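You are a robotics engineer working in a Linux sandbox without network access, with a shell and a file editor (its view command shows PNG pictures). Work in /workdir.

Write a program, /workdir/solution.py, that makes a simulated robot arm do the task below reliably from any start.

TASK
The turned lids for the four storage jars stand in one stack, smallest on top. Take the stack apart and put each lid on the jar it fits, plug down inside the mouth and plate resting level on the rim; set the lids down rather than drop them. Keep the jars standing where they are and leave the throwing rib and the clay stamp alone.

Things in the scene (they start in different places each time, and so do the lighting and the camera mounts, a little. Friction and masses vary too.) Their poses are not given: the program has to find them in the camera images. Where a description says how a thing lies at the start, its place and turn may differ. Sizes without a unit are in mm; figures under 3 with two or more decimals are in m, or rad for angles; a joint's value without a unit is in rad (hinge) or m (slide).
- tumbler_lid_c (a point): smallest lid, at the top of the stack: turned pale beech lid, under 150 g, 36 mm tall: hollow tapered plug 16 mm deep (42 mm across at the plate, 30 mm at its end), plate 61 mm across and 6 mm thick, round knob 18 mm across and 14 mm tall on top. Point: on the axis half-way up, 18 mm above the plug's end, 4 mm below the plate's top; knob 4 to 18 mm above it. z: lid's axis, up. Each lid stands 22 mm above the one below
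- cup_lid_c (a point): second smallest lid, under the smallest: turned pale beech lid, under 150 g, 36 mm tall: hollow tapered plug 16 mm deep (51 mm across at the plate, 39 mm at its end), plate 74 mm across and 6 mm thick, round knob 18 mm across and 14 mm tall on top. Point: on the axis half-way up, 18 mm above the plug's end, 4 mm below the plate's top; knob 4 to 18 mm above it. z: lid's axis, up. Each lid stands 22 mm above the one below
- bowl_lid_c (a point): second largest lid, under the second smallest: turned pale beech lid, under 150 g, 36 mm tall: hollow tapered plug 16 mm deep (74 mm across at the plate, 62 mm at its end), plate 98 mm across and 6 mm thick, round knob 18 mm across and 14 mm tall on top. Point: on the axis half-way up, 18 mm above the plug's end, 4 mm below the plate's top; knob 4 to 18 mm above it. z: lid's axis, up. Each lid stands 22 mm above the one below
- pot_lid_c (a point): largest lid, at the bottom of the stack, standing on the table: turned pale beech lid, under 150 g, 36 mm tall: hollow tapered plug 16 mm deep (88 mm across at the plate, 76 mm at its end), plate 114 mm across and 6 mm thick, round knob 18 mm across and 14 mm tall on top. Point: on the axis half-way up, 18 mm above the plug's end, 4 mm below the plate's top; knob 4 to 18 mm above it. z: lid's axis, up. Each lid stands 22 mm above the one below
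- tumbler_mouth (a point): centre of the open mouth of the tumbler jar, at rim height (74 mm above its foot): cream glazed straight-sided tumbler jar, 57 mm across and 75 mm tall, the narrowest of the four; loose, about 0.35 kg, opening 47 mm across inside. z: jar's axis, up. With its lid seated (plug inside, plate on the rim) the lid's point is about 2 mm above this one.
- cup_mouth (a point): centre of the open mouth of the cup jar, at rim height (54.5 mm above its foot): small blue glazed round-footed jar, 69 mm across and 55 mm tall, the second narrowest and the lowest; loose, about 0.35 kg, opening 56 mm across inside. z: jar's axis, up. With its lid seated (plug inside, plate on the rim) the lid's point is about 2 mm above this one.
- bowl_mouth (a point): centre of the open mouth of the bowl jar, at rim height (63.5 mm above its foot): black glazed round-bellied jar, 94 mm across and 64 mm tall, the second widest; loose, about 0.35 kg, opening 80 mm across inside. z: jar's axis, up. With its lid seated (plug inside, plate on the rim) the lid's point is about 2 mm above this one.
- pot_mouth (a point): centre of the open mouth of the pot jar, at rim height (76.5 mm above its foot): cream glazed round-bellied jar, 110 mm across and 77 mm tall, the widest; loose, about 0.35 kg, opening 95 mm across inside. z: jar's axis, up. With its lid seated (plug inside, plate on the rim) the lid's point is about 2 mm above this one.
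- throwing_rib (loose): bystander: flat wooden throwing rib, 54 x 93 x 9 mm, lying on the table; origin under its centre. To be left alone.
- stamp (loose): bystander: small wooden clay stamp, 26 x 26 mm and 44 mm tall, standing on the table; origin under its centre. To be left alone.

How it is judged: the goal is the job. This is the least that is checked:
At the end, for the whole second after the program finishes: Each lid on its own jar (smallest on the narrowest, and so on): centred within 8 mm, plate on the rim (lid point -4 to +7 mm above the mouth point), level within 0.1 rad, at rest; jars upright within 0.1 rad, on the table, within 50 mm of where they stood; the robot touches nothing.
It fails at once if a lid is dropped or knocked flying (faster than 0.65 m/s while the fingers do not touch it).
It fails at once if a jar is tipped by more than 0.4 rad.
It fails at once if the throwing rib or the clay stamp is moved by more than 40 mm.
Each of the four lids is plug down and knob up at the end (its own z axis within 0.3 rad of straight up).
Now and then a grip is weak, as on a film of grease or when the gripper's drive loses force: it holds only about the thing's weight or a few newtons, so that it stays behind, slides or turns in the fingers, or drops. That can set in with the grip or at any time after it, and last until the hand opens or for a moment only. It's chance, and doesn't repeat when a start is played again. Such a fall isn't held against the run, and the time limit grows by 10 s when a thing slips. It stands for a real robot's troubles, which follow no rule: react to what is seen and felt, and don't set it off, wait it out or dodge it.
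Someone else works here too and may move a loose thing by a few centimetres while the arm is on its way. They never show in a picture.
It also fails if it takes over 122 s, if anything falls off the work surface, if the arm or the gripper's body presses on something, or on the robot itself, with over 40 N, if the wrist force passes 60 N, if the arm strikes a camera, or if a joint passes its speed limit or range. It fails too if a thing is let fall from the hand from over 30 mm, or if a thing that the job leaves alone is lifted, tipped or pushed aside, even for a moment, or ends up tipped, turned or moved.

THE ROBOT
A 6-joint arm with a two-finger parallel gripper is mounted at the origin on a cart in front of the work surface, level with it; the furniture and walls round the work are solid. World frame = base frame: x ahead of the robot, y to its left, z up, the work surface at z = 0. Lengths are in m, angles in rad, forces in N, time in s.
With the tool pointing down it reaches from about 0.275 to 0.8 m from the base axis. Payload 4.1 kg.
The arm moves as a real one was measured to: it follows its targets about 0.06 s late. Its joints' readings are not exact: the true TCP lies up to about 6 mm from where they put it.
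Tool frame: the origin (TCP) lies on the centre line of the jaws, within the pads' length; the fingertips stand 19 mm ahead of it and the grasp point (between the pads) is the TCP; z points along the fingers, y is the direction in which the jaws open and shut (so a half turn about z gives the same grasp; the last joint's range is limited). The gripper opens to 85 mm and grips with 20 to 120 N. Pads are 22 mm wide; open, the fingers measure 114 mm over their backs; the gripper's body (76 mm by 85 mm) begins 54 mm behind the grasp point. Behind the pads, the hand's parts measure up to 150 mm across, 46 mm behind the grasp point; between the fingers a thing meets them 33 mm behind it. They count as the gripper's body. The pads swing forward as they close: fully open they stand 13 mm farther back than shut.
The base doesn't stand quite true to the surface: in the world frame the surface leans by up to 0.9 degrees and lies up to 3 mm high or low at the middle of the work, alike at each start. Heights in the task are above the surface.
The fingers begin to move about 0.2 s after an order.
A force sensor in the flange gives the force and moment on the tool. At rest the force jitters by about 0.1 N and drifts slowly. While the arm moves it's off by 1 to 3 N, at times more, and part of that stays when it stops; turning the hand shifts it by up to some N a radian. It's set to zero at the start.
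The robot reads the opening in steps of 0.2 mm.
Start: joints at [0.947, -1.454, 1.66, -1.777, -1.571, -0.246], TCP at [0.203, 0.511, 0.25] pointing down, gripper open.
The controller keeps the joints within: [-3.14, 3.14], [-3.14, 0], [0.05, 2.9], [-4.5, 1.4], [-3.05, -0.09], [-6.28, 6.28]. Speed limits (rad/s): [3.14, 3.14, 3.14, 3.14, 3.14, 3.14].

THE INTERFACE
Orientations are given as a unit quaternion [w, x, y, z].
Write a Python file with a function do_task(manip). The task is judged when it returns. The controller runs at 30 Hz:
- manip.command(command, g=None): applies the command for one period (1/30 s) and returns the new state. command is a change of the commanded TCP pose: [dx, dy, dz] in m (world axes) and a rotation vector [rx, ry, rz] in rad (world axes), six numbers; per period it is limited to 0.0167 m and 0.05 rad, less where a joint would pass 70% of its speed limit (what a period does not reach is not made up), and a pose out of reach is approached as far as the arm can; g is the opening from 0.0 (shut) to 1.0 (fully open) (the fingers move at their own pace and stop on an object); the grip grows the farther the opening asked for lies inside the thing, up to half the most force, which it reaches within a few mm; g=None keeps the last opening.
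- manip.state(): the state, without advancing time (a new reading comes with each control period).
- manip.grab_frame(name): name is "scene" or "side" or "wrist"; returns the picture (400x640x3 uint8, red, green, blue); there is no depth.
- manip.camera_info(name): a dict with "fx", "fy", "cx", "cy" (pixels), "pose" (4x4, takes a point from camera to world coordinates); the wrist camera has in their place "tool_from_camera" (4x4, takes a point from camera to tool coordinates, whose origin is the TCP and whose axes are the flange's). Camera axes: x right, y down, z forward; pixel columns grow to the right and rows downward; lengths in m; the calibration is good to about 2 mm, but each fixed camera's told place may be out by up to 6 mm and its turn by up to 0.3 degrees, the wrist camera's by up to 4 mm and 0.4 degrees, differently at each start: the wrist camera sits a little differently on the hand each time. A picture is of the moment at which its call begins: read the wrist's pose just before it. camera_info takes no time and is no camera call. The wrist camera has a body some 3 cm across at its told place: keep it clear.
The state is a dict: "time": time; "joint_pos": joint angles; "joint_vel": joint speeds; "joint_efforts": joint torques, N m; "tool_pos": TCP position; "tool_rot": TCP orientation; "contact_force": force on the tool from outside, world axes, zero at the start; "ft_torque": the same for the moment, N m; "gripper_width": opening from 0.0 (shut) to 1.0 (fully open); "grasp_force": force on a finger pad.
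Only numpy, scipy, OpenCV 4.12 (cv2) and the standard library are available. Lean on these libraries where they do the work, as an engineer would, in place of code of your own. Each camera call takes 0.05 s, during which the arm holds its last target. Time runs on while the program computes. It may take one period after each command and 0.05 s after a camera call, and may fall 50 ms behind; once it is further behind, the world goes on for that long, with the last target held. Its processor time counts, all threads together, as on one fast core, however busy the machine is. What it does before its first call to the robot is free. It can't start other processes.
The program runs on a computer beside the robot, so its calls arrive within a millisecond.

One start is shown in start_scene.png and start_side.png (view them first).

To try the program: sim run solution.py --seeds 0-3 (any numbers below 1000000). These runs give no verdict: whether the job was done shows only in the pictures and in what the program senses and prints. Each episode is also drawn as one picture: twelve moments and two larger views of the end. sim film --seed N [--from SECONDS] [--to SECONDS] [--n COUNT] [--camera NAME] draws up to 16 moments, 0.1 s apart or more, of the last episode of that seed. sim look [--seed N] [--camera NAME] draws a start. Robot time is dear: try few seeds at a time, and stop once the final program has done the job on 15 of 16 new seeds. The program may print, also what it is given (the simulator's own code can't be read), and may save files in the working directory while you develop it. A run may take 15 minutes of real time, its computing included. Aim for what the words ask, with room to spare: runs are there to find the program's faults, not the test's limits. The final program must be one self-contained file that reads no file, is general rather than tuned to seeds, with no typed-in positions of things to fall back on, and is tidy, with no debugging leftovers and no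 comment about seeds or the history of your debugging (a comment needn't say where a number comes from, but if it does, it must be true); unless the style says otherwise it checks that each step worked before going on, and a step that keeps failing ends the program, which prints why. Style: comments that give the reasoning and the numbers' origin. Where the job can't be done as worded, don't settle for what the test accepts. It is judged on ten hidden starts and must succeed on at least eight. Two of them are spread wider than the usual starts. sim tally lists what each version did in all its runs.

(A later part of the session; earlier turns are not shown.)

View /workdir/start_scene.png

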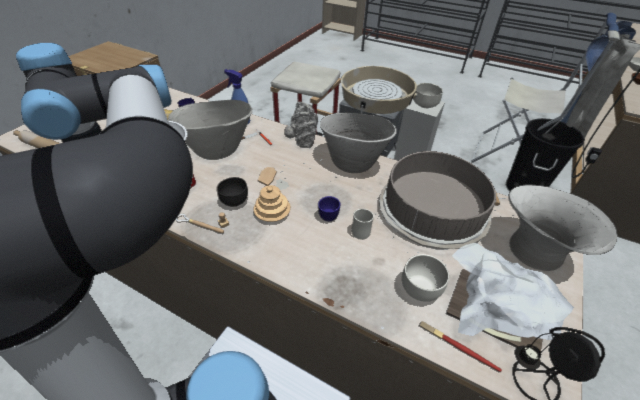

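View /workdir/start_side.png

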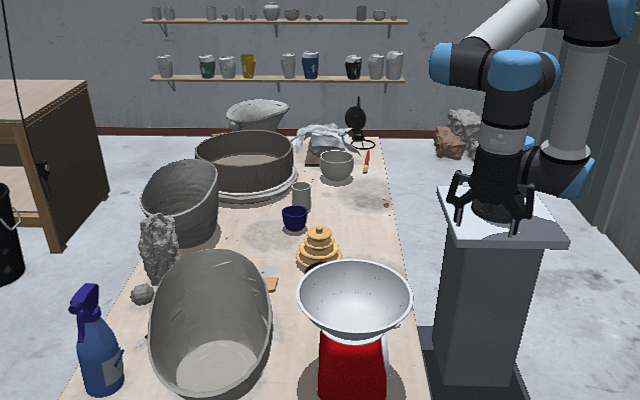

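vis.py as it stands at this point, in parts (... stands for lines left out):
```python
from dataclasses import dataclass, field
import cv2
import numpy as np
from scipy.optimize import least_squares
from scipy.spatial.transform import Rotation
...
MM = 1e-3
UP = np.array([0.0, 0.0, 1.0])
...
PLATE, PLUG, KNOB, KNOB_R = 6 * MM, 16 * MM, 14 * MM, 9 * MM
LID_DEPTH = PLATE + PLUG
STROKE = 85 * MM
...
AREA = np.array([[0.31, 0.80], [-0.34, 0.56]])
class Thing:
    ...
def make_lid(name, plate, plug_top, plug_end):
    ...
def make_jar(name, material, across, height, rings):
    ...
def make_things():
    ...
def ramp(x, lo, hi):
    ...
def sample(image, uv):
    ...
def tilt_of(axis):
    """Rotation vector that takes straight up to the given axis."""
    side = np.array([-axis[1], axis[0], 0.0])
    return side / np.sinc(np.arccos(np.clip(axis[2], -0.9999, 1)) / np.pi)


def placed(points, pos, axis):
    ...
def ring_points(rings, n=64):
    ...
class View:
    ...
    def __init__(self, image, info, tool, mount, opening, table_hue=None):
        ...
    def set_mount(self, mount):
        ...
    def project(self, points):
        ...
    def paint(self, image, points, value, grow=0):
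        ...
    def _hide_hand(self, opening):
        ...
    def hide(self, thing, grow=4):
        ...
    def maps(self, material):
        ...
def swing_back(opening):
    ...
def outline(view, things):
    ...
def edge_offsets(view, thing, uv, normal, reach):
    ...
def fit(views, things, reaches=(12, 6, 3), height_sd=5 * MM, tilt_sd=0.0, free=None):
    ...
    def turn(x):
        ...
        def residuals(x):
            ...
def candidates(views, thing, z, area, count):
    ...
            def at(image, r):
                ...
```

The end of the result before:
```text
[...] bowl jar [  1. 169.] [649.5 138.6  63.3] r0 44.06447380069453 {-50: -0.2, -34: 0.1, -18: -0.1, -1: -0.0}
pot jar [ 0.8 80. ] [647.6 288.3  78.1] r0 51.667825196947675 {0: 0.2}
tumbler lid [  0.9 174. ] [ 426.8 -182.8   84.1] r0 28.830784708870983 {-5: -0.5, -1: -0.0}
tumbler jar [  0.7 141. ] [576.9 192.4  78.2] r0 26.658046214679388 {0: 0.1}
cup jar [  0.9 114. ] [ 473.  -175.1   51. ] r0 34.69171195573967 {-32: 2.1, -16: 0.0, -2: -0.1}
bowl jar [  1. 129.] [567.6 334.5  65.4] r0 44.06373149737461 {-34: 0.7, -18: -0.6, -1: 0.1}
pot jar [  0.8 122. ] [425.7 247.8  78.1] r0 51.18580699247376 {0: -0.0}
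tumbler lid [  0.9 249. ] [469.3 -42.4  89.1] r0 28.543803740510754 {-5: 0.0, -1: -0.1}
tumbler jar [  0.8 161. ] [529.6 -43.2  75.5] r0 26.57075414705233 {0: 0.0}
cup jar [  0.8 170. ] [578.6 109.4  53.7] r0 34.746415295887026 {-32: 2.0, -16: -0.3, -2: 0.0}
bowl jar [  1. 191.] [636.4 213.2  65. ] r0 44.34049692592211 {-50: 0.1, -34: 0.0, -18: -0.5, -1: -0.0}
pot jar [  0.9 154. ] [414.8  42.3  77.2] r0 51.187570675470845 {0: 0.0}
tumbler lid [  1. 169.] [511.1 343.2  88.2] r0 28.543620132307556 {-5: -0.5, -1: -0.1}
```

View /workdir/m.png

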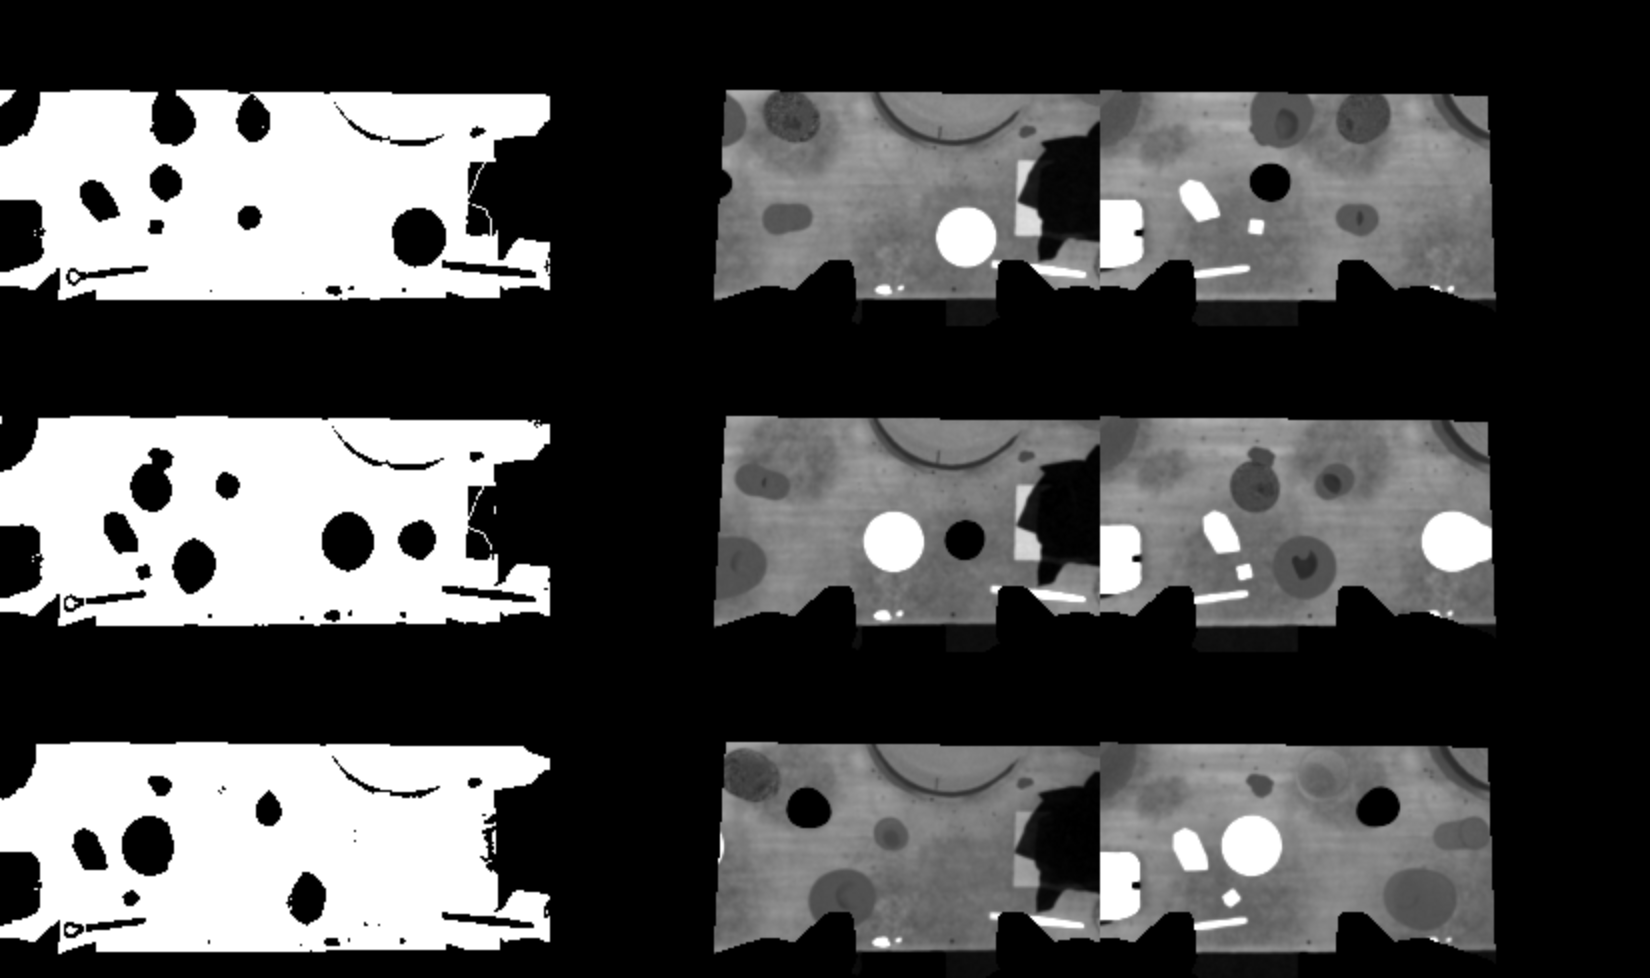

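```bash
cd /workdir; cat > solution.py <<'E'
"""Take a stack of four lids apart and seat each lid on its jar.

All measuring is done with the wrist camera, by fitting the outlines of the round things to
edges in the pictures. The lid in the hand and its jar are measured in one and the same picture,
so errors of the camera mount and of the joint readings cancel. Heights are confirmed by touch.
Lengths are in metres and angles in radians.
"""
from dataclasses import dataclass, field

import cv2
import numpy as np
from scipy.optimize import differential_evolution, least_squares
from scipy.spatial.transform import Rotation

cv2.setNumThreads(1)  # the time of all threads counts against the clock

MM = 1e-3
DT = 1 / 30
UP = np.array([0.0, 0.0, 1.0])
UPRIGHT = np.zeros(3)

# Lids and gripper, from the task.
PLATE, PLUG, KNOB, KNOB_R = 6 * MM, 16 * MM, 14 * MM, 9 * MM
LID_DEPTH = PLATE + PLUG
STROKE, FINGERTIP = 85 * MM, 19 * MM

PINCH = 34 * MM   # opening round a knob: 8 mm spare per side, tips still over the smallest plate
TRAVEL = 0.157    # TCP height at which a held plug clears the tallest lidded jar (97 mm) by 15 mm
HOVER = 85 * MM   # TCP height over a lid at which the open fingers hide none of it
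TRIES = 6

# Where things are searched for (x range, y range): the table top within the arm's reach.
AREA = np.array([[0.31, 0.80], [-0.34, 0.56]])
# TCP places whose pictures together cover that area, with overlap for triangulation.
SURVEY = [(0.45, 0.34, 0.41), (0.54, 0.20, 0.41), (0.45, 0.06, 0.41), (0.45, -0.13, 0.41)]


class Failure(Exception):
    """The job cannot go on."""


class Setback(Exception):
    """A step went wrong; look again and repeat it."""


class LidLost(Setback):
    """The lid has left the fingers."""


# ---------------------------------------------------------------- the things

@dataclass(eq=False)
class Thing:
    """A body of revolution made of convex parts, each a list of (radius, height) rings.

    The origin is the centre of a lid's top face or of a jar's mouth, `height` above the foot.
    """
    name: str
    material: str
    parts: list
    radius: float
    height: float
    pos: np.ndarray = None
    axis: np.ndarray = field(default_factory=UP.copy)

    @property
    def lean(self):
        return np.arccos(min(self.axis[2], 1.0))

    def points(self, rings, n):
        return placed(ring_points(rings, n), self.pos, self.axis)


def make_lid(name, plate, plug_top, plug_end):
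    r = plate / 2 * MM
    # The plate's edge is rounded, so its outline lies a little inside the stated size.
    edge = [(r - 1.5 * MM, 0), (r - 0.4 * MM, -1.5 * MM), (r - 0.4 * MM, -4.5 * MM), (r - 1.5 * MM, -PLATE)]
    plug = [(plug_top / 2 * MM, -PLATE), (plug_end / 2 * MM, -LID_DEPTH)]
    knob = [(KNOB_R, 0), (KNOB_R, KNOB - MM)]
    return Thing(name + " lid", "wood", [edge, plug, knob], r, LID_DEPTH)


def make_jar(name, material, across, height, rings):
    return Thing(name + " jar", material, [np.array(rings) * MM], across / 2 * MM, height * MM)


def make_things():
    """Lids and jars, smallest first. Sizes are the task's; the jars' rings (mm) come from pictures.

    A cream jar hardly stands out from the table, so its ring is the bright crest of its rim.
    The dark jars show no rim, so their rings describe their silhouettes.
    """
    lids = [make_lid("tumbler", 61, 42, 30), make_lid("cup", 74, 51, 39),
            make_lid("bowl", 98, 74, 62), make_lid("pot", 114, 88, 76)]
    jars = [make_jar("tumbler", "cream", 57, 74, [(26.6, 0)]),
            make_jar("cup", "blue", 69, 54.5, [(34.5, -2), (33, -16), (30.5, -32), (23, -46)]),
            make_jar("bowl", "black", 94, 63.5, [(44.2, -1), (45.8, -18), (45, -34), (37.7, -50), (28, -62)]),
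            make_jar("pot", "cream", 110, 76.5, [(51.3, 0)])]
    return lids, jars


def tilt_of(axis):
    """Rotation vector that takes straight up to the given axis."""
    return np.array([-axis[1], axis[0], 0.0]) / np.sinc(np.arccos(np.clip(axis[2], -0.999, 1)) / np.pi)


def placed(points, pos, axis):
    return points @ Rotation.from_rotvec(tilt_of(axis)).as_matrix().T + pos


def ring_points(rings, n):
    a = np.arange(n) * 2 * np.pi / n
    return np.vstack([np.c_[r * np.cos(a), r * np.sin(a), np.full(n, z)] for r, z in rings])


def heading(yaw):
    return np.array([np.cos(yaw), np.sin(yaw), 0.0])


def apart(a, b):
    """Horizontal distance."""
    return np.linalg.norm(a[..., :2] - b[..., :2], axis=-1)


def wrap(angle):
    return (angle + np.pi) % (2 * np.pi) - np.pi


def ramp(x, lo, hi):
    return np.clip((x - lo) / (hi - lo), 0, 1)


# ---------------------------------------------------------------- seeing

def sample(image, uv):
    """Bilinear samples at an (n, m, 2) array of pixels; zero outside the picture."""
    return cv2.remap(image, np.ascontiguousarray(uv, np.float32), None, cv2.INTER_LINEAR)


class View:
    """One wrist picture, the pose it was taken from, and which of its pixels can be trusted."""

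    def __init__(self, image, info, tool, mount, opening, table_hue):
        self.focal = np.array([info["fx"], info["fy"]])
        self.centre = np.array([info["cx"], info["cy"]])
        self.tool = tool
        self.set_mount(mount)
        self.rgb = cv2.split(image.astype(np.float32) + 4)  # the offset tames ratios in the dark
        # log(red / blue) is the same in light and shadow. Counted from the table's value it is
        # about +0.35 on the lids, -0.06 on the cream glaze and far below zero on the blue.
        hue = cv2.log(self.rgb[0] / self.rgb[2])
        self.table_hue = float(np.median(hue[:250:4, ::4])) if table_hue is None else table_hue
        self.hue = hue - self.table_hue
        self.clear = np.zeros(image.shape[:2], np.float32)
        self.clear[3:-3, 3:-3] = 1
        self._hide_hand(opening)
        self._maps = {}

    def set_mount(self, mount):
        self.pose = self.tool @ mount
        self.eye = self.pose[:3, 3]

    def project(self, points):
        p = (points - self.eye) @ self.pose[:3, :3]
        return p[..., :2] / np.maximum(p[..., 2:], 0.01) * self.focal + self.centre

    def paint(self, image, points, value, grow):
        """Fill the convex outline of some world points, widened by `grow` pixels."""
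        hull = cv2.convexHull(np.round(self.project(points)).astype(np.int32))
        cv2.fillConvexPoly(image, hull, value)
        cv2.polylines(image, [hull], True, value, 2 * grow)

    def _hide_hand(self, opening):
        """Mask pads and links; 11 pixels of margin are the mount's 4 mm of doubt at the fingertips."""
        y = opening / 2
        tip = FINGERTIP - 13 * MM * (opening / STROKE) ** 2  # the pads swing back as they open
        pad = [(x, y + dy, tip + dz) for x in (-0.011, 0.011)
               for dy, dz in ((0, 0), (0.008, 0), (0, -0.04), (0.014, -0.04))]
        link = [(x, *yz) for x in (-0.018, 0.018)
                for yz in ((y, tip - 0.04), (y + 0.02, tip - 0.03), (y + 0.035, -0.04), (0.075, -0.055), (0.01, -0.06))]
        for part in (pad, link):
            for side in (1, -1):
                self.paint(self.clear, np.array(part) * [1, side, 1] @ self.tool[:3, :3].T + self.tool[:3, 3], 0, 11)

    def hide(self, thing):
        for part in thing.parts:
            self.paint(self.clear, thing.points(part, 24), 0, 4)

    def maps(self, material):
        """Two pictures for a material: a level that is high on it, and 0..1 for having its colour."""
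        if material not in self._maps:
            r, g, b = self.rgb
            if material == "wood":
                maps = r - np.float32(np.exp(self.table_hue)) * b, ramp(self.hue, 0.13, 0.25) * ramp(r, 35, 55)
            elif material == "blue":
                maps = -r, ramp(-self.hue, 0.35, 0.55)
            elif material == "black":
                # The glaze is at most a third as bright as the lit table; shadows are about half.
                lit = np.percentile(g[:250:4, ::4], 85)
                maps = -np.minimum(g, 0.55 * lit), ramp(-g / lit, -0.44, -0.32) * ramp(self.hue, -0.55, -0.4)
            else:
                maps = cv2.log(g) - self.hue, ramp(-self.hue, -0.08, -0.01) * ramp(self.hue, -0.3, -0.2)
            self._maps[material] = [m.astype(np.float32) for m in maps]
        return self._maps[material]


def behind_wall(points, eye, jar):
    """Which points the jar's wall hides: their line of sight meets it below the rim."""
    rise = np.maximum(jar.pos[2] - points[:, 2], 0) / (eye[2] - points[:, 2])
    ray = points[:, None] + (eye - points)[:, None] * (rise[:, None] * np.linspace(0, 1, 6))[..., None]
    radius = apart(ray, jar.pos)
    return (rise > 0) & (radius.min(1) < jar.radius + 3 * MM) & (radius.max(1) > jar.radius - 9 * MM)


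def outline(view, things, walls=()):
    """Visible points of the things' joint silhouette; per thing: world points, pixels, outward normals."""
    covered = np.zeros(view.clear.shape, np.uint8)
    shapes = []
    for thing in things:
        pieces = []
        for part in thing.parts:
            points = thing.points(part, 64)
            uv = view.project(points)
            hull = cv2.convexHull(uv.astype(np.float32), returnPoints=False).ravel()
            points, uv = points[hull], uv[hull]
            step = np.roll(uv, -1, 0) - uv
            step /= np.linalg.norm(step, axis=1, keepdims=True) + 1e-9
            tangent = step + np.roll(step, 1, 0)
            normal = tangent[:, ::-1] * [1, -1] / (np.linalg.norm(tangent, axis=1, keepdims=True) + 1e-9)
            cv2.fillConvexPoly(covered, np.round(uv * 8).astype(np.int32), 1, shift=3)
            pieces.append((points, uv, normal))
        shapes.append([np.vstack(column) for column in zip(*pieces)])
    result = []
    for points, uv, normal in shapes:
        keep = sample(covered, (uv + 2.5 * normal)[None])[0] == 0
        keep &= (sample(view.clear, np.stack([uv - 4 * normal, uv + 4 * normal])) > 0.99).all(0)
        for jar in walls:
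            keep &= ~behind_wall(points, view.eye, jar)
        result.append((points[keep], uv[keep], normal[keep]))
    return result


def edge_offsets(view, thing, uv, normal, reach):
    """Search `reach` pixels along each normal for the thing's edge; returns offsets and which were found."""
    step, gap = 0.5, 6  # pixels between samples; samples between the edge and either side of it
    if thing.material == "cream":  # 3.2 mm from the crest is just off the rim
        gap = max(4, round(3.2 * MM * view.focal[0] / np.linalg.norm(thing.pos - view.eye) / step))
    n = int(reach / step) + 1
    line = uv[:, None] + normal[:, None] * (np.arange(-n - gap, n + gap + 1) * step)[:, None]
    level, member = (sample(m, line) for m in view.maps(thing.material))
    clear = sample(view.clear, line) > 0.99
    inner, mid, outer = slice(0, -2 * gap), slice(gap, -gap), slice(2 * gap, None)
    # Scores are scaled so that 1 is just above the noise: a 5 % ridge, or a step of 5 levels.
    if thing.material == "cream":
        rise, fall = level[:, mid] - level[:, inner], level[:, mid] - level[:, outer]
        score = (np.minimum(rise, fall) + 0.15 * np.maximum(rise, fall)) * member[:, mid] / 0.05
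    else:
        slope = level[:, gap - 2:-gap - 2] - level[:, gap + 2:2 - gap]
        score = slope * member[:, inner] * (1 - member[:, outer]) / 5
    score = score * (clear[:, inner] & clear[:, outer])
    best = 1 + np.argmax(score[:, 1:-1], axis=1)
    a, b, c = (score[np.arange(len(uv)), best + i] for i in (-1, 0, 1))
    peak = np.clip(0.5 * (a - c) / np.minimum(a - 2 * b + c, -1e-6), -0.5, 0.5)
    return (best + peak - n) * step, (b > 1) & (b >= a) & (b >= c)


def fit(views, things, height_sd=5 * MM, tilt_sd=0.0, reaches=(12, 6, 3), others=(), walls=()):
    """Move the things, as one rigid body, until their outline lies on the edges in the views.

    The two deviations say how far the height and the tilt may be from what they were. `others`
    are fixed lids that may merge with the silhouette, `walls` are jars that may hide it.
    Returns the share of the visible outline that matches, and the number of matching points.
    """
    origin = things[0].pos
    start = [(t.pos - origin, t.axis) for t in things]
    size = 5 if tilt_sd else 3
    prior = np.array([0.1, 0.1, height_sd, tilt_sd, tilt_sd][:size])
    x = np.zeros(size)

    def turn(x):
        return Rotation.from_rotvec([x[3], x[4], 0]).as_matrix() if tilt_sd else np.eye(3)

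    def residuals(x, matches):
        rot = turn(x)
        return np.concatenate([((view.project(p @ rot.T + origin + x[:3]) - uv) * normal).sum(1)
                               for view, p, uv, normal in matches])

    for reach in reaches:
        matches, total = [], 0
        for view in views:
            for thing, (points, uv, normal) in zip(things, outline(view, [*things, *others], walls)):
                if len(uv):
                    offset, found = edge_offsets(view, thing, uv, normal, reach)
                    body = (points - origin - x[:3]) @ turn(x)
                    matches.append((view, body[found], (uv + normal * offset[:, None])[found], normal[found]))
                    total += len(uv)
        if sum(len(match[1]) for match in matches) < 8:
            return 0.0, 0

        def cost(x):
            # A Cauchy loss on the edges only, so that the priors keep their hold.
            e = residuals(x, matches) / (reach / 4)
            return np.r_[np.sign(e) * np.sqrt(np.log1p(e ** 2)) * reach / 4, x / prior]

        x = least_squares(cost, x, x_scale=[MM, MM, MM, 0.02, 0.02][:size], max_nfev=8).x
        for thing, (offset, axis) in zip(things, start):
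            thing.pos, thing.axis = origin + x[:3] + turn(x) @ offset, turn(x) @ axis
    # Hand-made jars are up to a millimetre out of round.
    slack = max(1.6, MM * views[0].focal[0] / np.linalg.norm(origin - views[0].eye))
    good = int((np.abs(residuals(x, matches)) < slack).sum())
    return good / total, good


def candidates(views, thing, z, area, count):
    """Likeliest centres of a thing whose outline is at height z, by voting in a top-down map."""
    cell = 2 * MM
    pad = round(thing.radius / cell) + 6
    xs, ys = (np.arange(lo - pad * cell, hi + pad * cell, cell) for lo, hi in area)
    grid = np.stack(np.broadcast_arrays(xs[:, None], ys[None], z), -1)
    angles = np.arange(24) * np.pi / 12

    def at(image, radius, angle):
        i, j = pad + np.round(radius * heading(angle)[:2] / cell).astype(int)
        return image[i:i + len(xs) - 2 * pad, j:j + len(ys) - 2 * pad]

    votes, seen = 0, 0
    for view in views:
        uv = view.project(grid)
        level, member = (sample(m, uv) for m in view.maps(thing.material))
        clear = (sample(view.clear, uv) > 0.99).astype(np.float32)
        for a in angles:
            if thing.material == "cream":
                crest = thing.parts[0][0][0]
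                inner, outer = crest - 4 * MM, crest + 4 * MM
                ridge = at(level, crest, a) - np.maximum(at(level, inner, a), at(level, outer, a) - 0.05)
                vote = ramp(ridge, 0, 0.1) * at(member, crest, a)
            else:
                inner, outer = thing.radius - 6 * MM, thing.radius + 8 * MM
                vote = at(member, inner, a) * (1 - 0.7 * at(member, outer, a))
            visible = at(clear, inner, a) * at(clear, outer, a)
            votes, seen = votes + vote * visible, seen + visible
    score = cv2.GaussianBlur(votes / np.maximum(seen, 0.75 * len(angles)), (0, 0), 0.8)
    places = []
    for _ in range(count):
        j, i = cv2.minMaxLoc(score)[3]
        places.append(np.array([xs[pad + i], ys[pad + j], z]))
        cv2.circle(score, (j, i), 7, 0, -1)
    return places


def find(views, things, area=None, **options):
    """Fit a rigid group, starting from the best places in an area, or near where it last stood.

    The last thing of the group is its widest. Returns whether it was found; if not, it stays put.
    """
    base = things[-1]
    before = [(t.pos, t.axis) for t in things]
    origin = base.pos
    places = []
    if area is None:
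        area, places = origin[:2, None] + [-0.06, 0.06], [origin]  # things get moved by a few cm
    places += candidates(views, base, origin[2], area, 3)
    best, result = 0, before
    for place in places:
        for thing, (pos, axis) in zip(things, before):
            thing.pos, thing.axis = pos + place - origin, axis
        share, count = fit(views, things, **options)
        if share > 0.45 and count >= 14 and share * count > 1.1 * best:
            best, result = share * count, [(t.pos, t.axis) for t in things]
            if share > 0.85 and count >= 40:
                break
    for thing, (pos, axis) in zip(things, result):
        thing.pos, thing.axis = pos, axis
    return best > 0


def find_fallen(views, lid, centre, others, jars):
    """Find a lid lying anyhow near `centre`, as the pose that best explains the unexplained wood."""
    maps = []
    for view in views:
        wood = cv2.GaussianBlur(view.maps("wood")[1], (0, 0), 1.2)
        ground = (1 - wood) * view.clear
        fresh, sure = wood * view.clear, np.ones_like(wood)
        for other in others:
            for part in other.parts:
                view.paint(fresh, other.points(part, 32), 0, 2)
        for jar in jars:  # a jar may hide the lid, so missing wood counts for little there
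            view.paint(sure, jar.points([(jar.radius, 0), (0.8 * jar.radius, -jar.height)], 24), 0.15, 1)
        maps.append(cv2.merge([fresh, ground, ground * sure]))

    n = 20
    (plug_r, plug_z), mid = lid.parts[1][1], -PLATE / 2
    body = np.vstack([ring_points([(lid.radius + 5 * MM, mid), (lid.radius - 3 * MM, mid)], n),
                      ring_points([(plug_r - 2 * MM, plug_z + 2 * MM)], 8),
                      ring_points([(KNOB_R / 2, KNOB - 3 * MM)], 3)])

    def cost(x):
        turns = Rotation.from_rotvec(np.c_[x[3], x[4], 0 * x[3]]).as_matrix()
        points = body @ turns.transpose(0, 2, 1) + x[:3].T[:, None]
        total = 0
        for view, image in zip(views, maps):
            fresh, ground, missing = sample(image, view.project(points)).transpose(2, 0, 1)
            on_edge = (fresh[:, n:2 * n] * ground[:, :n]).mean(1)
            total = total + 1.5 * missing[:, n:].mean(1) - on_edge - 0.4 * fresh[:, n:].mean(1)
        return total

    # Start from the best of many random poses, as most of the space is empty and gives no hint.
    low = np.r_[centre[:2] - 0.14, 0.005, -1.1, -1.1]
    high = np.r_[centre[:2] + 0.14, 0.125, 1.1, 1.1]
    rng = np.random.default_rng(0)
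    poses = rng.uniform(low, high, (12000, 5)) * [1, 1, 1, 0.5, 0.5]
    poses = poses[np.argsort(cost(poses.T))[:90]]
    x = differential_evolution(cost, list(zip(low, high)), init=poses, strategy="rand1bin", maxiter=110, tol=0.005,
                               mutation=(0.3, 0.8), recombination=0.9, vectorized=True, updating="deferred",
                               polish=False, rng=rng).x
    lid.pos, lid.axis = x[:3], Rotation.from_rotvec([x[3], x[4], 0]).apply(UP)
    share, count = fit(views, [lid], 10 * MM, 0.2, (8, 5, 3), others, jars)
    return share > 0.55 and count >= 30


class TableMap:
    """Distance to whatever is neither bare table nor one of the task's lids and jars."""
    CELL = 4 * MM

    def __init__(self, views, things):
        self.corner = AREA[:, 0] - 0.1
        xs, ys = (np.arange(lo - 0.1, hi + 0.1, self.CELL) for lo, hi in AREA)
        grid = np.stack(np.broadcast_arrays(xs[:, None], ys[None], 0.0), -1)
        bare = np.zeros(grid.shape[:2], bool)
        for view in views:
            uv = view.project(grid)
            hue = sample(cv2.GaussianBlur(view.hue, (0, 0), 1.5), uv)
            bare |= (sample(view.clear, uv) > 0.99) & (hue > -0.045) & (hue < 0.08)
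        for thing in things:
            bare |= apart(grid, thing.pos) < thing.radius + 0.012
        # Crumbs and stains (under 3 cm2; the stamp covers 6.8) are no obstacles.
        _, labels, stats, _ = cv2.connectedComponentsWithStats((~bare).astype(np.uint8))
        bare |= stats[labels, cv2.CC_STAT_AREA] * self.CELL ** 2 < 3e-4
        self.distance = cv2.distanceTransform(bare.astype(np.uint8), cv2.DIST_L2, 5) * self.CELL

    def room(self, points):
        return sample(self.distance, ((points[..., :2] - self.corner) / self.CELL)[..., ::-1])


# ---------------------------------------------------------------- moving

def tool_rotation(yaw, tilt):
    return Rotation.from_rotvec(tilt) * Rotation.from_euler("xz", [np.pi, yaw])


class Arm:
    """Keeps the commanded pose as position, yaw (where the camera's side faces) and tilt from upright."""

    def __init__(self, manip):
        self.manip = manip
        self.state = manip.state()
        tool = self.tool()
        self.pos, self.rot = tool[:3, 3], Rotation.from_matrix(tool[:3, :3])
        self.yaw, self.tilt = np.arctan2(tool[1, 0], tool[0, 0]), UPRIGHT
        self.jaws = STROKE
        self.holding = False
        self.info = manip.camera_info("wrist")
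        self.mount = np.array(self.info["tool_from_camera"])
        self.table_hue = None

    def tool(self):
        pose = np.eye(4)
        pose[:3, :3] = Rotation.from_quat(self.state["tool_rot"], scalar_first=True).as_matrix()
        pose[:3, 3] = self.state["tool_pos"]
        return pose

    @property
    def opening(self):
        return self.state["gripper_width"] * STROKE

    def turn_to(self, yaw):
        """The equivalent yaw nearest the present one that keeps the last joint well within its range."""
        yaw = self.yaw + wrap(yaw - self.yaw)
        return yaw if abs(yaw) < 4.4 else wrap(yaw)

    def step(self, pos=None):
        pos = self.pos if pos is None else pos
        rot = tool_rotation(self.yaw, self.tilt)
        change = np.r_[pos - self.pos, (rot * self.rot.inv()).as_rotvec()]
        self.state = self.manip.command(change, self.jaws / STROKE)
        self.pos, self.rot = pos, rot
        if self.holding and self.opening < 12 * MM:  # the knob reads 15 mm when squeezed
            self.holding = False
            raise LidLost("it slipped from the fingers")

    def move(self, pos, yaw=None, tilt=UPRIGHT, speed=0.4, via=()):
        """Smooth move, within the limits of 0.5 m/s and 1.5 rad/s. A descent stops if it meets something."""
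        corners = np.array([self.pos, *via, pos])
        along = np.r_[0, np.cumsum(np.linalg.norm(np.diff(corners, axis=0), axis=1) + 1e-9)]
        start = np.r_[self.yaw, self.tilt]
        turn = np.r_[self.yaw if yaw is None else self.turn_to(yaw), tilt] - start
        n = int(max(along[-1] / speed, (abs(turn[0]) + np.linalg.norm(turn[1:])) / 1.4) / DT) + 1
        s = np.linspace(0, 1, n + 1)
        path = np.c_[np.transpose([np.interp(s * along[-1], along, c) for c in corners.T]), start + s[:, None] * turn]
        window = np.hanning(min(n + 6, 11))[1:-1]
        path = np.pad(path, ((len(window) - 2, len(window) - 1), (0, 0)), "edge")
        path = np.transpose([np.convolve(c, window / window.sum(), "valid") for c in path.T])
        sinking, rest = pos[2] < self.pos[2] - MM, self.state["contact_force"][2]
        for x in path:
            self.yaw, self.tilt = x[3], x[4:]
            self.step(x[:3])
            if sinking and self.state["contact_force"][2] - rest > 9:  # motion alone gives up to 3 N
                self.step(self.state["tool_pos"] + MM * UP)
                raise Setback("the hand met something on the way down")

    def rise(self, z, speed=0.3):
        if self.pos[2] < z - MM:
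            self.move(np.r_[self.pos[:2], z], tilt=self.tilt, speed=speed)

    def settle(self):
        for _ in range(15):
            self.step()
            if np.linalg.norm(self.state["tool_pos"] - self.pos) < 0.3 * MM and np.abs(self.state["joint_vel"]).max() < 0.02:
                return
        # The controller drops what it cannot reach, so go on from where the arm really is.
        tool = self.tool()
        self.pos, self.rot = tool[:3, 3], Rotation.from_matrix(tool[:3, :3])

    def look(self):
        self.settle()
        self.state = self.manip.state()
        view = View(self.manip.grab_frame("wrist"), self.info, self.tool(), self.mount, self.opening, self.table_hue)
        self.table_hue = view.table_hue
        return view

    def set_jaws(self, opening):
        """Order an opening and wait until the fingers are there or have stopped (they start 0.2 s late)."""
        self.jaws = opening
        for k in range(45):
            last = self.opening
            self.step()
            if abs(self.opening - opening) < 1.5 * MM or (k > 8 and abs(self.opening - last) < 0.1 * MM):
                return

    def touch(self, direction, distance, speed):
        """Creep until something pushes back with 2.5 N; returns the TCP there, or None.

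        The arm lags 0.06 s and gives about 10 N a millimetre, so 20 mm/s peaks near 15 N.
        """
        self.settle()
        start, rest = self.pos, np.array(self.state["contact_force"])
        for s in np.arange(speed * DT, distance, speed * DT):
            self.step(start + s * direction)
            if (rest - self.state["contact_force"]) @ direction > 2.5:
                self.step(np.array(self.state["tool_pos"]))
                return self.pos
        return None


# ---------------------------------------------------------------- the job

class Job:
    def __init__(self, manip):
        self.arm = Arm(manip)
        self.lids, self.jars = make_things()
        self.done = []                # lids seen seated
        self.plane = np.zeros(3)      # table height and slopes, as the wrist camera sees them
        self.table = None
        self.tip_length = FINGERTIP   # TCP height over a plate, as seen, when the tips touch it
        self.falls = 0

    def say(self, text):
        print(f"[{self.arm.state['time']:5.1f} s] {text}")

    def run(self):
        self.survey()
        self.centre_camera()
        for lid, jar in zip(self.lids, self.jars):
            self.put(lid, jar)
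        if self.falls:  # a falling lid may have struck one that was already seated
            for lid, jar in zip(self.lids[:-1], self.jars):
                self.put(lid, jar)
        self.arm.rise(0.2)
        self.say("all four lids are seated")

    # ---- finding things

    def table_z(self, pos):
        return self.plane @ np.r_[1, pos[:2] - AREA.mean(1)]

    def overview(self):
        """Pictures of the whole area; the hand is tilted to make the camera look nearly straight down."""
        self.arm.rise(0.36)  # above all that stands on the table
        views = []
        for pos in SURVEY:
            self.arm.move(np.array(pos), 0.0, np.array([0, -0.25, 0]))
            views.append(self.arm.look())
        return views

    def survey(self):
        """Find the jars and the stack, the camera's roll, the table's plane and the bare table."""
        groups = [[jar] for jar in self.jars] + [self.lids]
        for _ in range(3):
            views = self.overview()
            for jar in self.jars:
                jar.pos = jar.height * UP
            for k, lid in enumerate(self.lids):
                lid.pos = (4 - k) * LID_DEPTH * UP
            missing = [g for g in groups if not any(find([v], g, AREA, height_sd=MM) for v in self.best_first(views, g))]
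            if not missing:
                break
        else:
            raise Failure("cannot find the " + ", the ".join(g[-1].name for g in missing))
        self.correct_roll(views, groups)
        for group in groups:
            fit(views, group, reaches=(8, 4, 3))
        feet = np.array([g[-1].pos - g[-1].height * UP for g in groups])
        rows = np.c_[np.ones(len(feet)), feet[:, :2] - AREA.mean(1)]
        # Heights are good to about 2 mm, and the table leans by no more than about 0.015.
        self.plane = least_squares(lambda p: np.r_[(rows @ p - feet[:, 2]) / (2 * MM), p[1:] / 0.015],
                                   self.plane, loss="soft_l1").x
        for jar in self.jars:
            jar.pos[2] = self.table_z(jar.pos) + jar.height
        self.table = TableMap(views, self.jars + self.lids)

    @staticmethod
    def best_first(views, group):
        """The views, ordered by how nearly they look straight down on the group's likeliest place."""
        place = candidates(views, group[-1], group[-1].pos[2], AREA, 1)[0]
        return sorted(views, key=lambda view: apart(view.eye, place))

    def correct_roll(self, views, groups):
        """A camera rolled about its axis makes things seem to drift sideways as it travels."""
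        drift, travel = 0.0, 1e-3
        for group in groups:
            before = [t.pos for t in group]
            seen = []
            for view in views:
                share, count = fit([view], group, 0.2 * MM)
                if share > 0.6 and count >= 35:
                    seen.append(np.r_[view.eye[:2], group[0].pos[:2]])
                for thing, pos in zip(group, before):
                    thing.pos = pos
            if len(seen) > 1 and np.ptp(seen, axis=0)[2:].max() < 0.015:  # more means it was moved
                eye_x, eye_y, x, y = (seen - np.mean(seen, axis=0)).T
                drift += eye_x @ y - eye_y @ x
                travel += eye_x @ eye_x + eye_y @ eye_y
        mount = self.arm.mount
        mount[:3, :3] = mount[:3, :3] @ Rotation.from_rotvec(
            -drift / travel * (UP @ views[0].pose[:3, :3]) * -1).as_matrix()
        for view in views:
            view.set_mount(mount)

    def centre_camera(self):
        """Measure the camera's sideways offset: the stack must not seem to move as the hand turns over it."""
        arm, top = self.arm, self.lids[0]
        yaw = self.grasp_yaw(top, self.plan(top, self.jars[0])[1])
        arm.move(top.pos + HOVER * UP, yaw + np.copysign(1.4, wrap(arm.yaw - yaw)))
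        first = arm.look()
        if not find([first], self.lids):
            return
        seen = top.pos
        arm.move(arm.pos, yaw)
        second = arm.look()
        if find([second], self.lids):
            offset = np.linalg.solve((second.tool - first.tool)[:2, :2], (seen - top.pos)[:2])
            if np.linalg.norm(offset) < 9 * MM:  # the mount's doubt is less; more means the stack moved
                arm.mount[:2, 3] += offset
                print("DBG offset", offset, arm.mount, self.plane)

    def heap(self, lid):
        """The lid and the waiting lids it lies on, smallest first: their outlines merge into one."""
        return [o for o in self.lids if o is lid or
                (o not in self.done and apart(o.pos, lid.pos) < o.radius + lid.radius - 5 * MM)]

    def spot(self, lid):
        """Look at a lid from where the hand is, and update its pose."""
        view, heap = self.arm.look(), self.heap(lid)
        others = [o for o in self.lids if o not in heap]
        if not find([view], heap, tilt_sd=0.05 if len(heap) == 1 else 0.0, others=others, walls=self.jars):
            raise Setback("it is not where it was")

    def search(self, lid):
        """Find a lid that may lie anyhow, from above and from three sides."""
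        arm = self.arm
        others = [o for o in self.lids if o is not lid]
        for attempt in range(3):
            if attempt:
                views = self.overview()
                for view in views:
                    for other in others:
                        view.hide(other)
                lid.pos = candidates(views, lid, LID_DEPTH, AREA, attempt)[-1]
            centre = np.r_[lid.pos[:2], 0.06]
            views = self.circle(centre)
            waiting = [o for o in others if o not in self.done]
            if waiting and apart(waiting[0].pos, centre) < 0.2:
                find(views, waiting, height_sd=2 * MM, reaches=(8, 4, 3), walls=self.jars)
            found = find_fallen(views, lid, centre, others, self.jars)
            arm.move(np.r_[lid.pos[:2] if found else centre[:2], 0.2])
            if found:
                self.say(f"{lid.name} found, leaning {lid.lean:.2f} rad")
                print("DBG found", lid.pos, lid.axis, waiting and waiting[0].pos)
                return
        raise Failure(f"cannot find the {lid.name}")

    def circle(self, centre):
        """Views of a place: one from above, three from 47 degrees, where a lid stands out of a stack."""
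        arm = self.arm
        fan = np.array([-1.2, 0.0, 1.2])

        def awkward(yaw):  # keep the wrist within easy reach and the camera over the work area
            eyes = centre + 0.22 * np.array([heading(yaw + a) for a in fan])
            reach = apart(eyes, np.zeros(3))
            outside = np.maximum(0.34 - reach, 0) + np.maximum(reach - 0.76, 0) + np.maximum(abs(eyes[:, 1] - 0.1) - 0.36, 0)
            return 100 * outside.sum() + abs(wrap(yaw - arm.yaw))

        yaw = min(np.arange(24) * np.pi / 12, key=awkward)
        arm.move(centre + 0.17 * UP, yaw + fan[0])
        views = [arm.look()]
        for a in yaw + fan:
            tilt = 0.51 * heading(a + np.pi / 2)  # the camera's own 0.31 rad comes on top
            rot = tool_rotation(a, tilt).as_matrix()
            arm.move(centre - rot @ (arm.mount[:3, 3] + 0.32 * arm.mount[:3, 2]), a, tilt)
            views.append(arm.look())
        return views

    # ---- choosing the way

    def plan(self, lid, jar):
        """Choose a corner point and the direction to reach the jar from.

        The way keeps over bare table where it can: a lid that slips there lands flat and hits nothing.
        """
        start = lid.pos[:2]
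        yaws = np.arange(24) * np.pi / 12
        stops = jar.pos[:2] - self.arm.mount[0, 3] * np.c_[np.cos(yaws), np.sin(yaws)]
        offsets = np.linspace(-0.18, 0.18, 13)
        corners = (start + jar.pos[:2]) / 2 + np.stack(np.meshgrid(offsets, offsets), -1).reshape(-1, 2)
        corner, stop = np.repeat(corners, len(stops), 0), np.tile(stops, (len(corners), 1))
        standing = [j for j in self.jars if j is not jar] + [o for o in self.lids if o is not lid]

        def risk(points):
            r = 4 * np.maximum(lid.radius + 0.02 - self.table.room(points), 0) / 0.03
            for thing in standing:
                r = r + ramp(lid.radius + thing.radius + 0.015 - apart(points, thing.pos), 0, 0.03)
            return r + ramp(lid.radius + jar.radius - apart(points, jar.pos), 0, 0.03)

        def leg(a, b):
            points = a[:, None] + (b - a)[:, None] * np.linspace(0, 1, 14)[:, None]
            return apart(a, b) * (1 + 3 * risk(points).mean(1))

        cost = leg(np.broadcast_to(start, corner.shape), corner) + leg(corner, stop) + 0.4 * risk(stop[:, None])[:, 0]
        best = np.argmin(cost)
        return corner[best], yaws[best % len(stops)]

    def grasp_yaw(self, lid, wanted):
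        """A yaw near the wanted one at which fingers and camera keep clear of their neighbours."""
        if lid.lean > 0.2:  # jaws level, camera on the high side
            return np.arctan2(-lid.axis[1], -lid.axis[0])

        def cost(yaw):
            total = 0.003 * abs(wrap(yaw - wanted))
            side = heading(yaw + np.pi / 2)
            # Half-widths of the nearly shut hand at heights above the plate.
            for half, height in ((0.03, 0.0), (0.04, 0.04), (0.06, 0.06)):
                backs = lid.pos + np.outer([-half, half], side)
                for jar in self.jars:
                    if lid.pos[2] + height < jar.pos[2] + 0.02:
                        gap = abs(apart(backs, jar.pos) - jar.radius + 0.004)
                        total += np.maximum(0.02 - gap, 0).sum()
            camera = lid.pos + self.arm.mount[0, 3] * heading(yaw)
            return total + 0.5 * max(0.03 - self.table.room(camera[None, None])[0, 0], 0)

        return min(wanted + np.arange(24) * np.pi / 12, key=cost)

    # ---- handling a lid

    def is_seated(self, lid, jar):
        """Level at the rim's height near the jar; a plug standing on the rim would be 16 mm higher."""
        print("DBG seated?", lid.name, lid.pos - jar.pos - PLATE * UP, lid.lean)
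        return (lid.lean < 0.085 and abs(lid.pos[2] - PLATE - jar.pos[2]) < 8 * MM
                and apart(lid.pos, jar.pos) < 0.05)

    def put(self, lid, jar):
        """Bring one lid onto its jar, going round again until it is seen to be there."""
        arm = self.arm
        for _ in range(TRIES):
            try:
                if not self.is_seated(lid, jar):
                    if lid in self.done:
                        self.done.remove(lid)
                    corner, yaw = self.plan(lid, jar)
                    self.pick(lid, self.grasp_yaw(lid, yaw))
                    self.deliver(lid, jar, corner, yaw)
                self.hover(lid, arm.yaw, UPRIGHT)
                if not self.is_seated(lid, jar):
                    raise Setback("it does not look seated")
                jar.pos = np.r_[lid.pos[:2], jar.pos[2]]
                if lid not in self.done:
                    self.done.append(lid)
                self.say(f"{lid.name} is seated")
                return
            except Setback as why:
                self.say(f"{lid.name}: {why}")
                if isinstance(why, LidLost):
                    self.falls += 1
                    lid.pos = np.array(arm.state["tool_pos"])
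                arm.set_jaws(PINCH)
                arm.rise(0.18)
                arm.jaws = STROKE
                self.search(lid)
        raise Failure(f"the {lid.name} is still not seated after {TRIES} tries")

    def hover(self, lid, yaw, tilt):
        """Go over the top of everything to the lid, and look at it past the open fingers."""
        arm = self.arm
        arm.jaws = STROKE
        pos = lid.pos + HOVER * Rotation.from_rotvec(tilt).apply(UP)
        if apart(pos, arm.pos) > 0.02 or abs(wrap(yaw - arm.yaw)) > 0.3:
            arm.rise(TRAVEL)
            arm.move(np.r_[pos[:2], max(pos[2], TRAVEL)], yaw, tilt)
        pos[2] = max(pos[2], 0.125)  # open fingers stay above the lidded jars
        arm.move(pos, yaw, tilt)
        self.spot(lid)

    def pick(self, lid, yaw):
        """Take a lid by its knob."""
        arm = self.arm
        level = lid.lean < 0.12
        # The pads hold a round knob at any lean, so the hand need follow only part of a steep one.
        tilt = UPRIGHT if level else tilt_of(lid.axis) * min(1, 0.4 / lid.lean)
        back = Rotation.from_rotvec(tilt).apply(UP)
        self.hover(lid, yaw, tilt)
        arm.set_jaws(PINCH)

        def over_knob(gap):  # the TCP that puts the tips `gap` short of the plate
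            return lid.pos + KNOB / 2 * (lid.axis - back) + (self.tip_length + gap) * back

        for _ in range(3):  # last look, with the tips just above the knob, in case it was moved
            arm.move(over_knob(KNOB + 11 * MM), tilt=tilt, speed=0.15)
            expected = lid.pos
            self.spot(lid)
            print("DBG look2", lid.pos - expected)
            if apart(lid.pos, expected) < 4 * MM:
                break
            arm.rise(0.125)
            arm.move(np.r_[over_knob(KNOB)[:2], arm.pos[2]], tilt=tilt)
        arm.move(over_knob(8 * MM), tilt=tilt, speed=0.06)
        # A level lid is felt for; a leaning one might topple, so there the picture is trusted.
        contact = arm.touch(-back, 15 * MM if level else 6 * MM, 0.015)
        if contact is not None:
            print("DBG touch", contact - lid.pos)
            if level and len(self.heap(lid)) > 1:
                self.tip_length = contact[2] - lid.pos[2]
            arm.move(contact + 2.5 * MM * back, tilt=tilt)  # the tips swing 2 mm forward as they close
        elif level:
            raise Setback("the fingers felt no plate")
        arm.set_jaws(0)
        if not 13 * MM < arm.opening < 21 * MM:
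            raise Setback("the knob is not between the fingers")
        arm.holding = True
        tool = arm.tool()
        self.grip = (lid.pos - tool[:3, 3]) @ tool[:3, :3] * [1, 0, 1], lid.axis @ tool[:3, :3] if not level else -UP

    def measure_grip(self, view, lid):
        """Measure how the lid sits in the hand, which changes if it slides or turns in the fingers."""
        rot, tcp = view.tool[:3, :3], view.tool[:3, 3]
        best = (0.0, 0), None, None
        for turn in (0.0, 0.35, -0.35):
            swing = Rotation.from_rotvec([0, turn, 0])
            pivot = (FINGERTIP - 5 * MM) * UP
            lid.pos = tcp + rot @ (pivot + swing.apply(self.grip[0] - pivot))
            lid.axis = rot @ swing.apply(self.grip[1])
            result = fit([view], [lid], 5 * MM, 0.1, (24, 12, 6, 3))
            if result[0] > best[0][0]:
                best = result, lid.pos, lid.axis
            if result[0] > 0.8:
                break
        if best[0][0] < 0.45:
            lid.pos, lid.axis = tcp + rot @ self.grip[0], rot @ self.grip[1]
            return False
        lid.pos, lid.axis = best[1:]
        print("DBG held", best[0], (lid.pos - tcp) @ rot, lid.axis @ rot)
        if lid.lean < 0.08:  # too little to tell from noise, or to matter
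            lid.axis = UP
            fit([view], [lid], 5 * MM, reaches=(6, 3))
            print("DBG held", (lid.pos - tcp) @ rot)
        self.grip = (lid.pos - tcp) @ rot, lid.axis @ rot
        return True

    def deliver(self, lid, jar, corner, yaw):
        """Carry the lid to its jar, seat it and let go."""
        arm = self.arm
        z = TRAVEL + self.table_z(jar.pos)
        arm.rise(z, speed=0.15)
        via = [np.r_[corner, z]]
        for attempt in range(TRIES):
            # Stop short, with the camera straight over the mouth: there the lid hides little of it,
            # and a wrong height hardly shifts it. A jar that was not found is sought from higher up.
            stop = np.r_[jar.pos[:2], z] - arm.mount[0, 3] * heading(yaw)
            arm.move(stop, yaw, speed=0.25, via=via)
            via = []
            view = arm.look()
            if not self.measure_grip(view, lid):
                self.say(f"{lid.name}: cannot make it out in the hand")
            view.hide(lid)
            expected = jar.pos
            if not find([view], [jar], height_sd=0.5 * MM, reaches=(10, 5, 4)):
                self.say(f"{jar.name}: not seen, looking from higher up")
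                arm.move(stop + 0.12 * UP - 0.02 * heading(yaw), speed=0.25)
                view = arm.look()
                lid.pos = view.tool[:3, 3] + view.tool[:3, :3] @ self.grip[0]
                view.hide(lid)
                if not find([view], [jar], height_sd=0.5 * MM):
                    yaw += 0.8
                continue
            print("DBG jar", jar.pos - expected, fit([view], [jar], 0.5 * MM, reaches=(4,)))
            if apart(jar.pos, expected) > 12 * MM:
                self.say(f"{jar.name}: it has been moved")
                continue
            if self.seat(lid, jar):
                return
            arm.rise(z, speed=0.15)
        raise Failure(f"cannot get the {lid.name} into its jar")

    def seat(self, lid, jar):
        """Lower the lid by feel; let go only if it comes to rest at the rim's height."""
        arm = self.arm
        tilt = -tilt_of(tool_rotation(arm.yaw, UPRIGHT).apply(self.grip[1]))  # makes the lid level
        seated = jar.pos + PLATE * UP - tool_rotation(arm.yaw, tilt).apply(self.grip[0])
        above = seated + (PLUG + 9 * MM) * UP
        try:
            arm.move(np.r_[seated[:2], max(above[2], arm.pos[2] - 0.015)], tilt=tilt, speed=0.25)
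            arm.move(above, tilt=tilt, speed=0.12)
            contact = arm.touch(-UP, PLUG + 18 * MM, 0.02)
        except LidLost:
            raise
        except Setback:
            contact = None
        print("DBG seat", contact is not None and contact - seated)
        if contact is None or contact[2] - seated[2] > PLUG / 2:
            self.say(f"{lid.name}: it did not go in")
            return False
        arm.holding = False
        arm.set_jaws(PINCH)
        lid.pos, lid.axis = jar.pos + (PLATE + contact[2] - seated[2]) * UP, UP
        arm.rise(arm.pos[2] + KNOB + 5 * MM)
        return True


def do_task(manip):
    job = Job(manip)
    try:
        job.run()
    except (Failure, Setback) as why:
        job.say(f"stopping: {why}")
E
python3 - <<'E'
import re
s=open('/workdir/solution.py').read()
s=s.replace("""        mount[:3, :3] = mount[:3, :3] @ Rotation.from_rotvec(
            -drift / travel * (UP @ views[0].pose[:3, :3]) * -1).as_matrix()
""","""        vertical = UP @ views[0].tool[:3, :3]
        mount[:3, :3] = Rotation.from_rotvec(drift / travel * vertical).as_matrix() @ mount[:3, :3]
        print("DBG roll", drift / travel)
""")
open('/workdir/solution.py','w').write(s)
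E
cat > t4.py <<'E'
from solution import *
import pickle,glob,time
np.set_printoptions(precision=4,suppress=True)
for f in sorted(glob.glob('d/r_*')):
    o=pickle.load(open(f,'rb'))[1][:3]
    class M:
        def state(s): return o[0][1]
        def camera_info(s,n): return o[0][2]
    J=Job(M());V=[];h=None
    for c,s,i,im in o:
        J.arm.state=s;V.append(View(im,i,J.arm.tool(),J.arm.mount,.085,h));h=V[0].table_hue
    J.overview=lambda:V
    t=time.time();J.survey();print(time.time()-t,J.plane,[j.pos for j in J.jars],J.lids[0].pos)
    J.correct_roll(V,[[j] for j in J.jars]+[J.lids])
    t=time.time();print([J.plan(l,j) for l,j in zip(J.lids,J.jars)],time.time()-t)
E
python3 t4.py
```

```text
DBG roll -0.010554925104097997
0.7139060497283936 [-0.0016  0.0128 -0.0001] [array([0.4641, 0.1487, 0.0712]), array([0.5312, 0.3061, 0.0525]), array([0.6497, 0.1372, 0.0631]), array([0.6471, 0.287 , 0.076 ])] [ 0.4272 -0.1848  0.0844]
DBG roll 0.00010177986893601098
[(array([ 0.4456, -0.0781]), np.float64(1.5707963267948966)), (array([ 0.5092, -0.0893]), np.float64(1.832595714594046)), (array([ 0.5084, -0.0838]), np.float64(1.0471975511965976)), (array([ 0.4771, -0.0689]), np.float64(0.7853981633974483))] 0.09925460815429688
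DBG roll -0.0136401017347479
0.6459736824035645 [0.001  0.004  0.0045] [array([0.577 , 0.1906, 0.0754]), array([ 0.4728, -0.1766,  0.0539]), array([0.5678, 0.333 , 0.0655]), array([0.4258, 0.2464, 0.0776])] [ 0.4691 -0.0443  0.0888]
DBG roll 3.3219704124735905e-06
[(array([0.5231, 0.0432]), np.float64(1.3089969389957472)), (array([ 0.4109, -0.1405]), np.float64(5.759586531581287)), (array([0.4884, 0.0843]), np.float64(1.3089969389957472)), (array([0.4474, 0.0711]), np.float64(1.5707963267948966))] 0.09808731079101562
DBG roll -0.01611100833139969
0.6367473602294922 [ 0.0007  0.0034 -0.0069] [array([ 0.5291, -0.0449,  0.0757]), array([0.5787, 0.1073, 0.0553]), array([0.637 , 0.2111, 0.0638]), array([0.4144, 0.0409, 0.0772])] [0.5117 0.3418 0.0866]
DBG roll -9.227337047576139e-05
[(array([0.4604, 0.1785]), np.float64(4.71238898038469)), (array([0.5152, 0.2246]), np.float64(5.235987755982989)), (array([0.5443, 0.2465]), np.float64(6.021385919380436)), (array([0.4631, 0.2214]), np.float64(4.4505895925855405))] 0.09796571731567383
```

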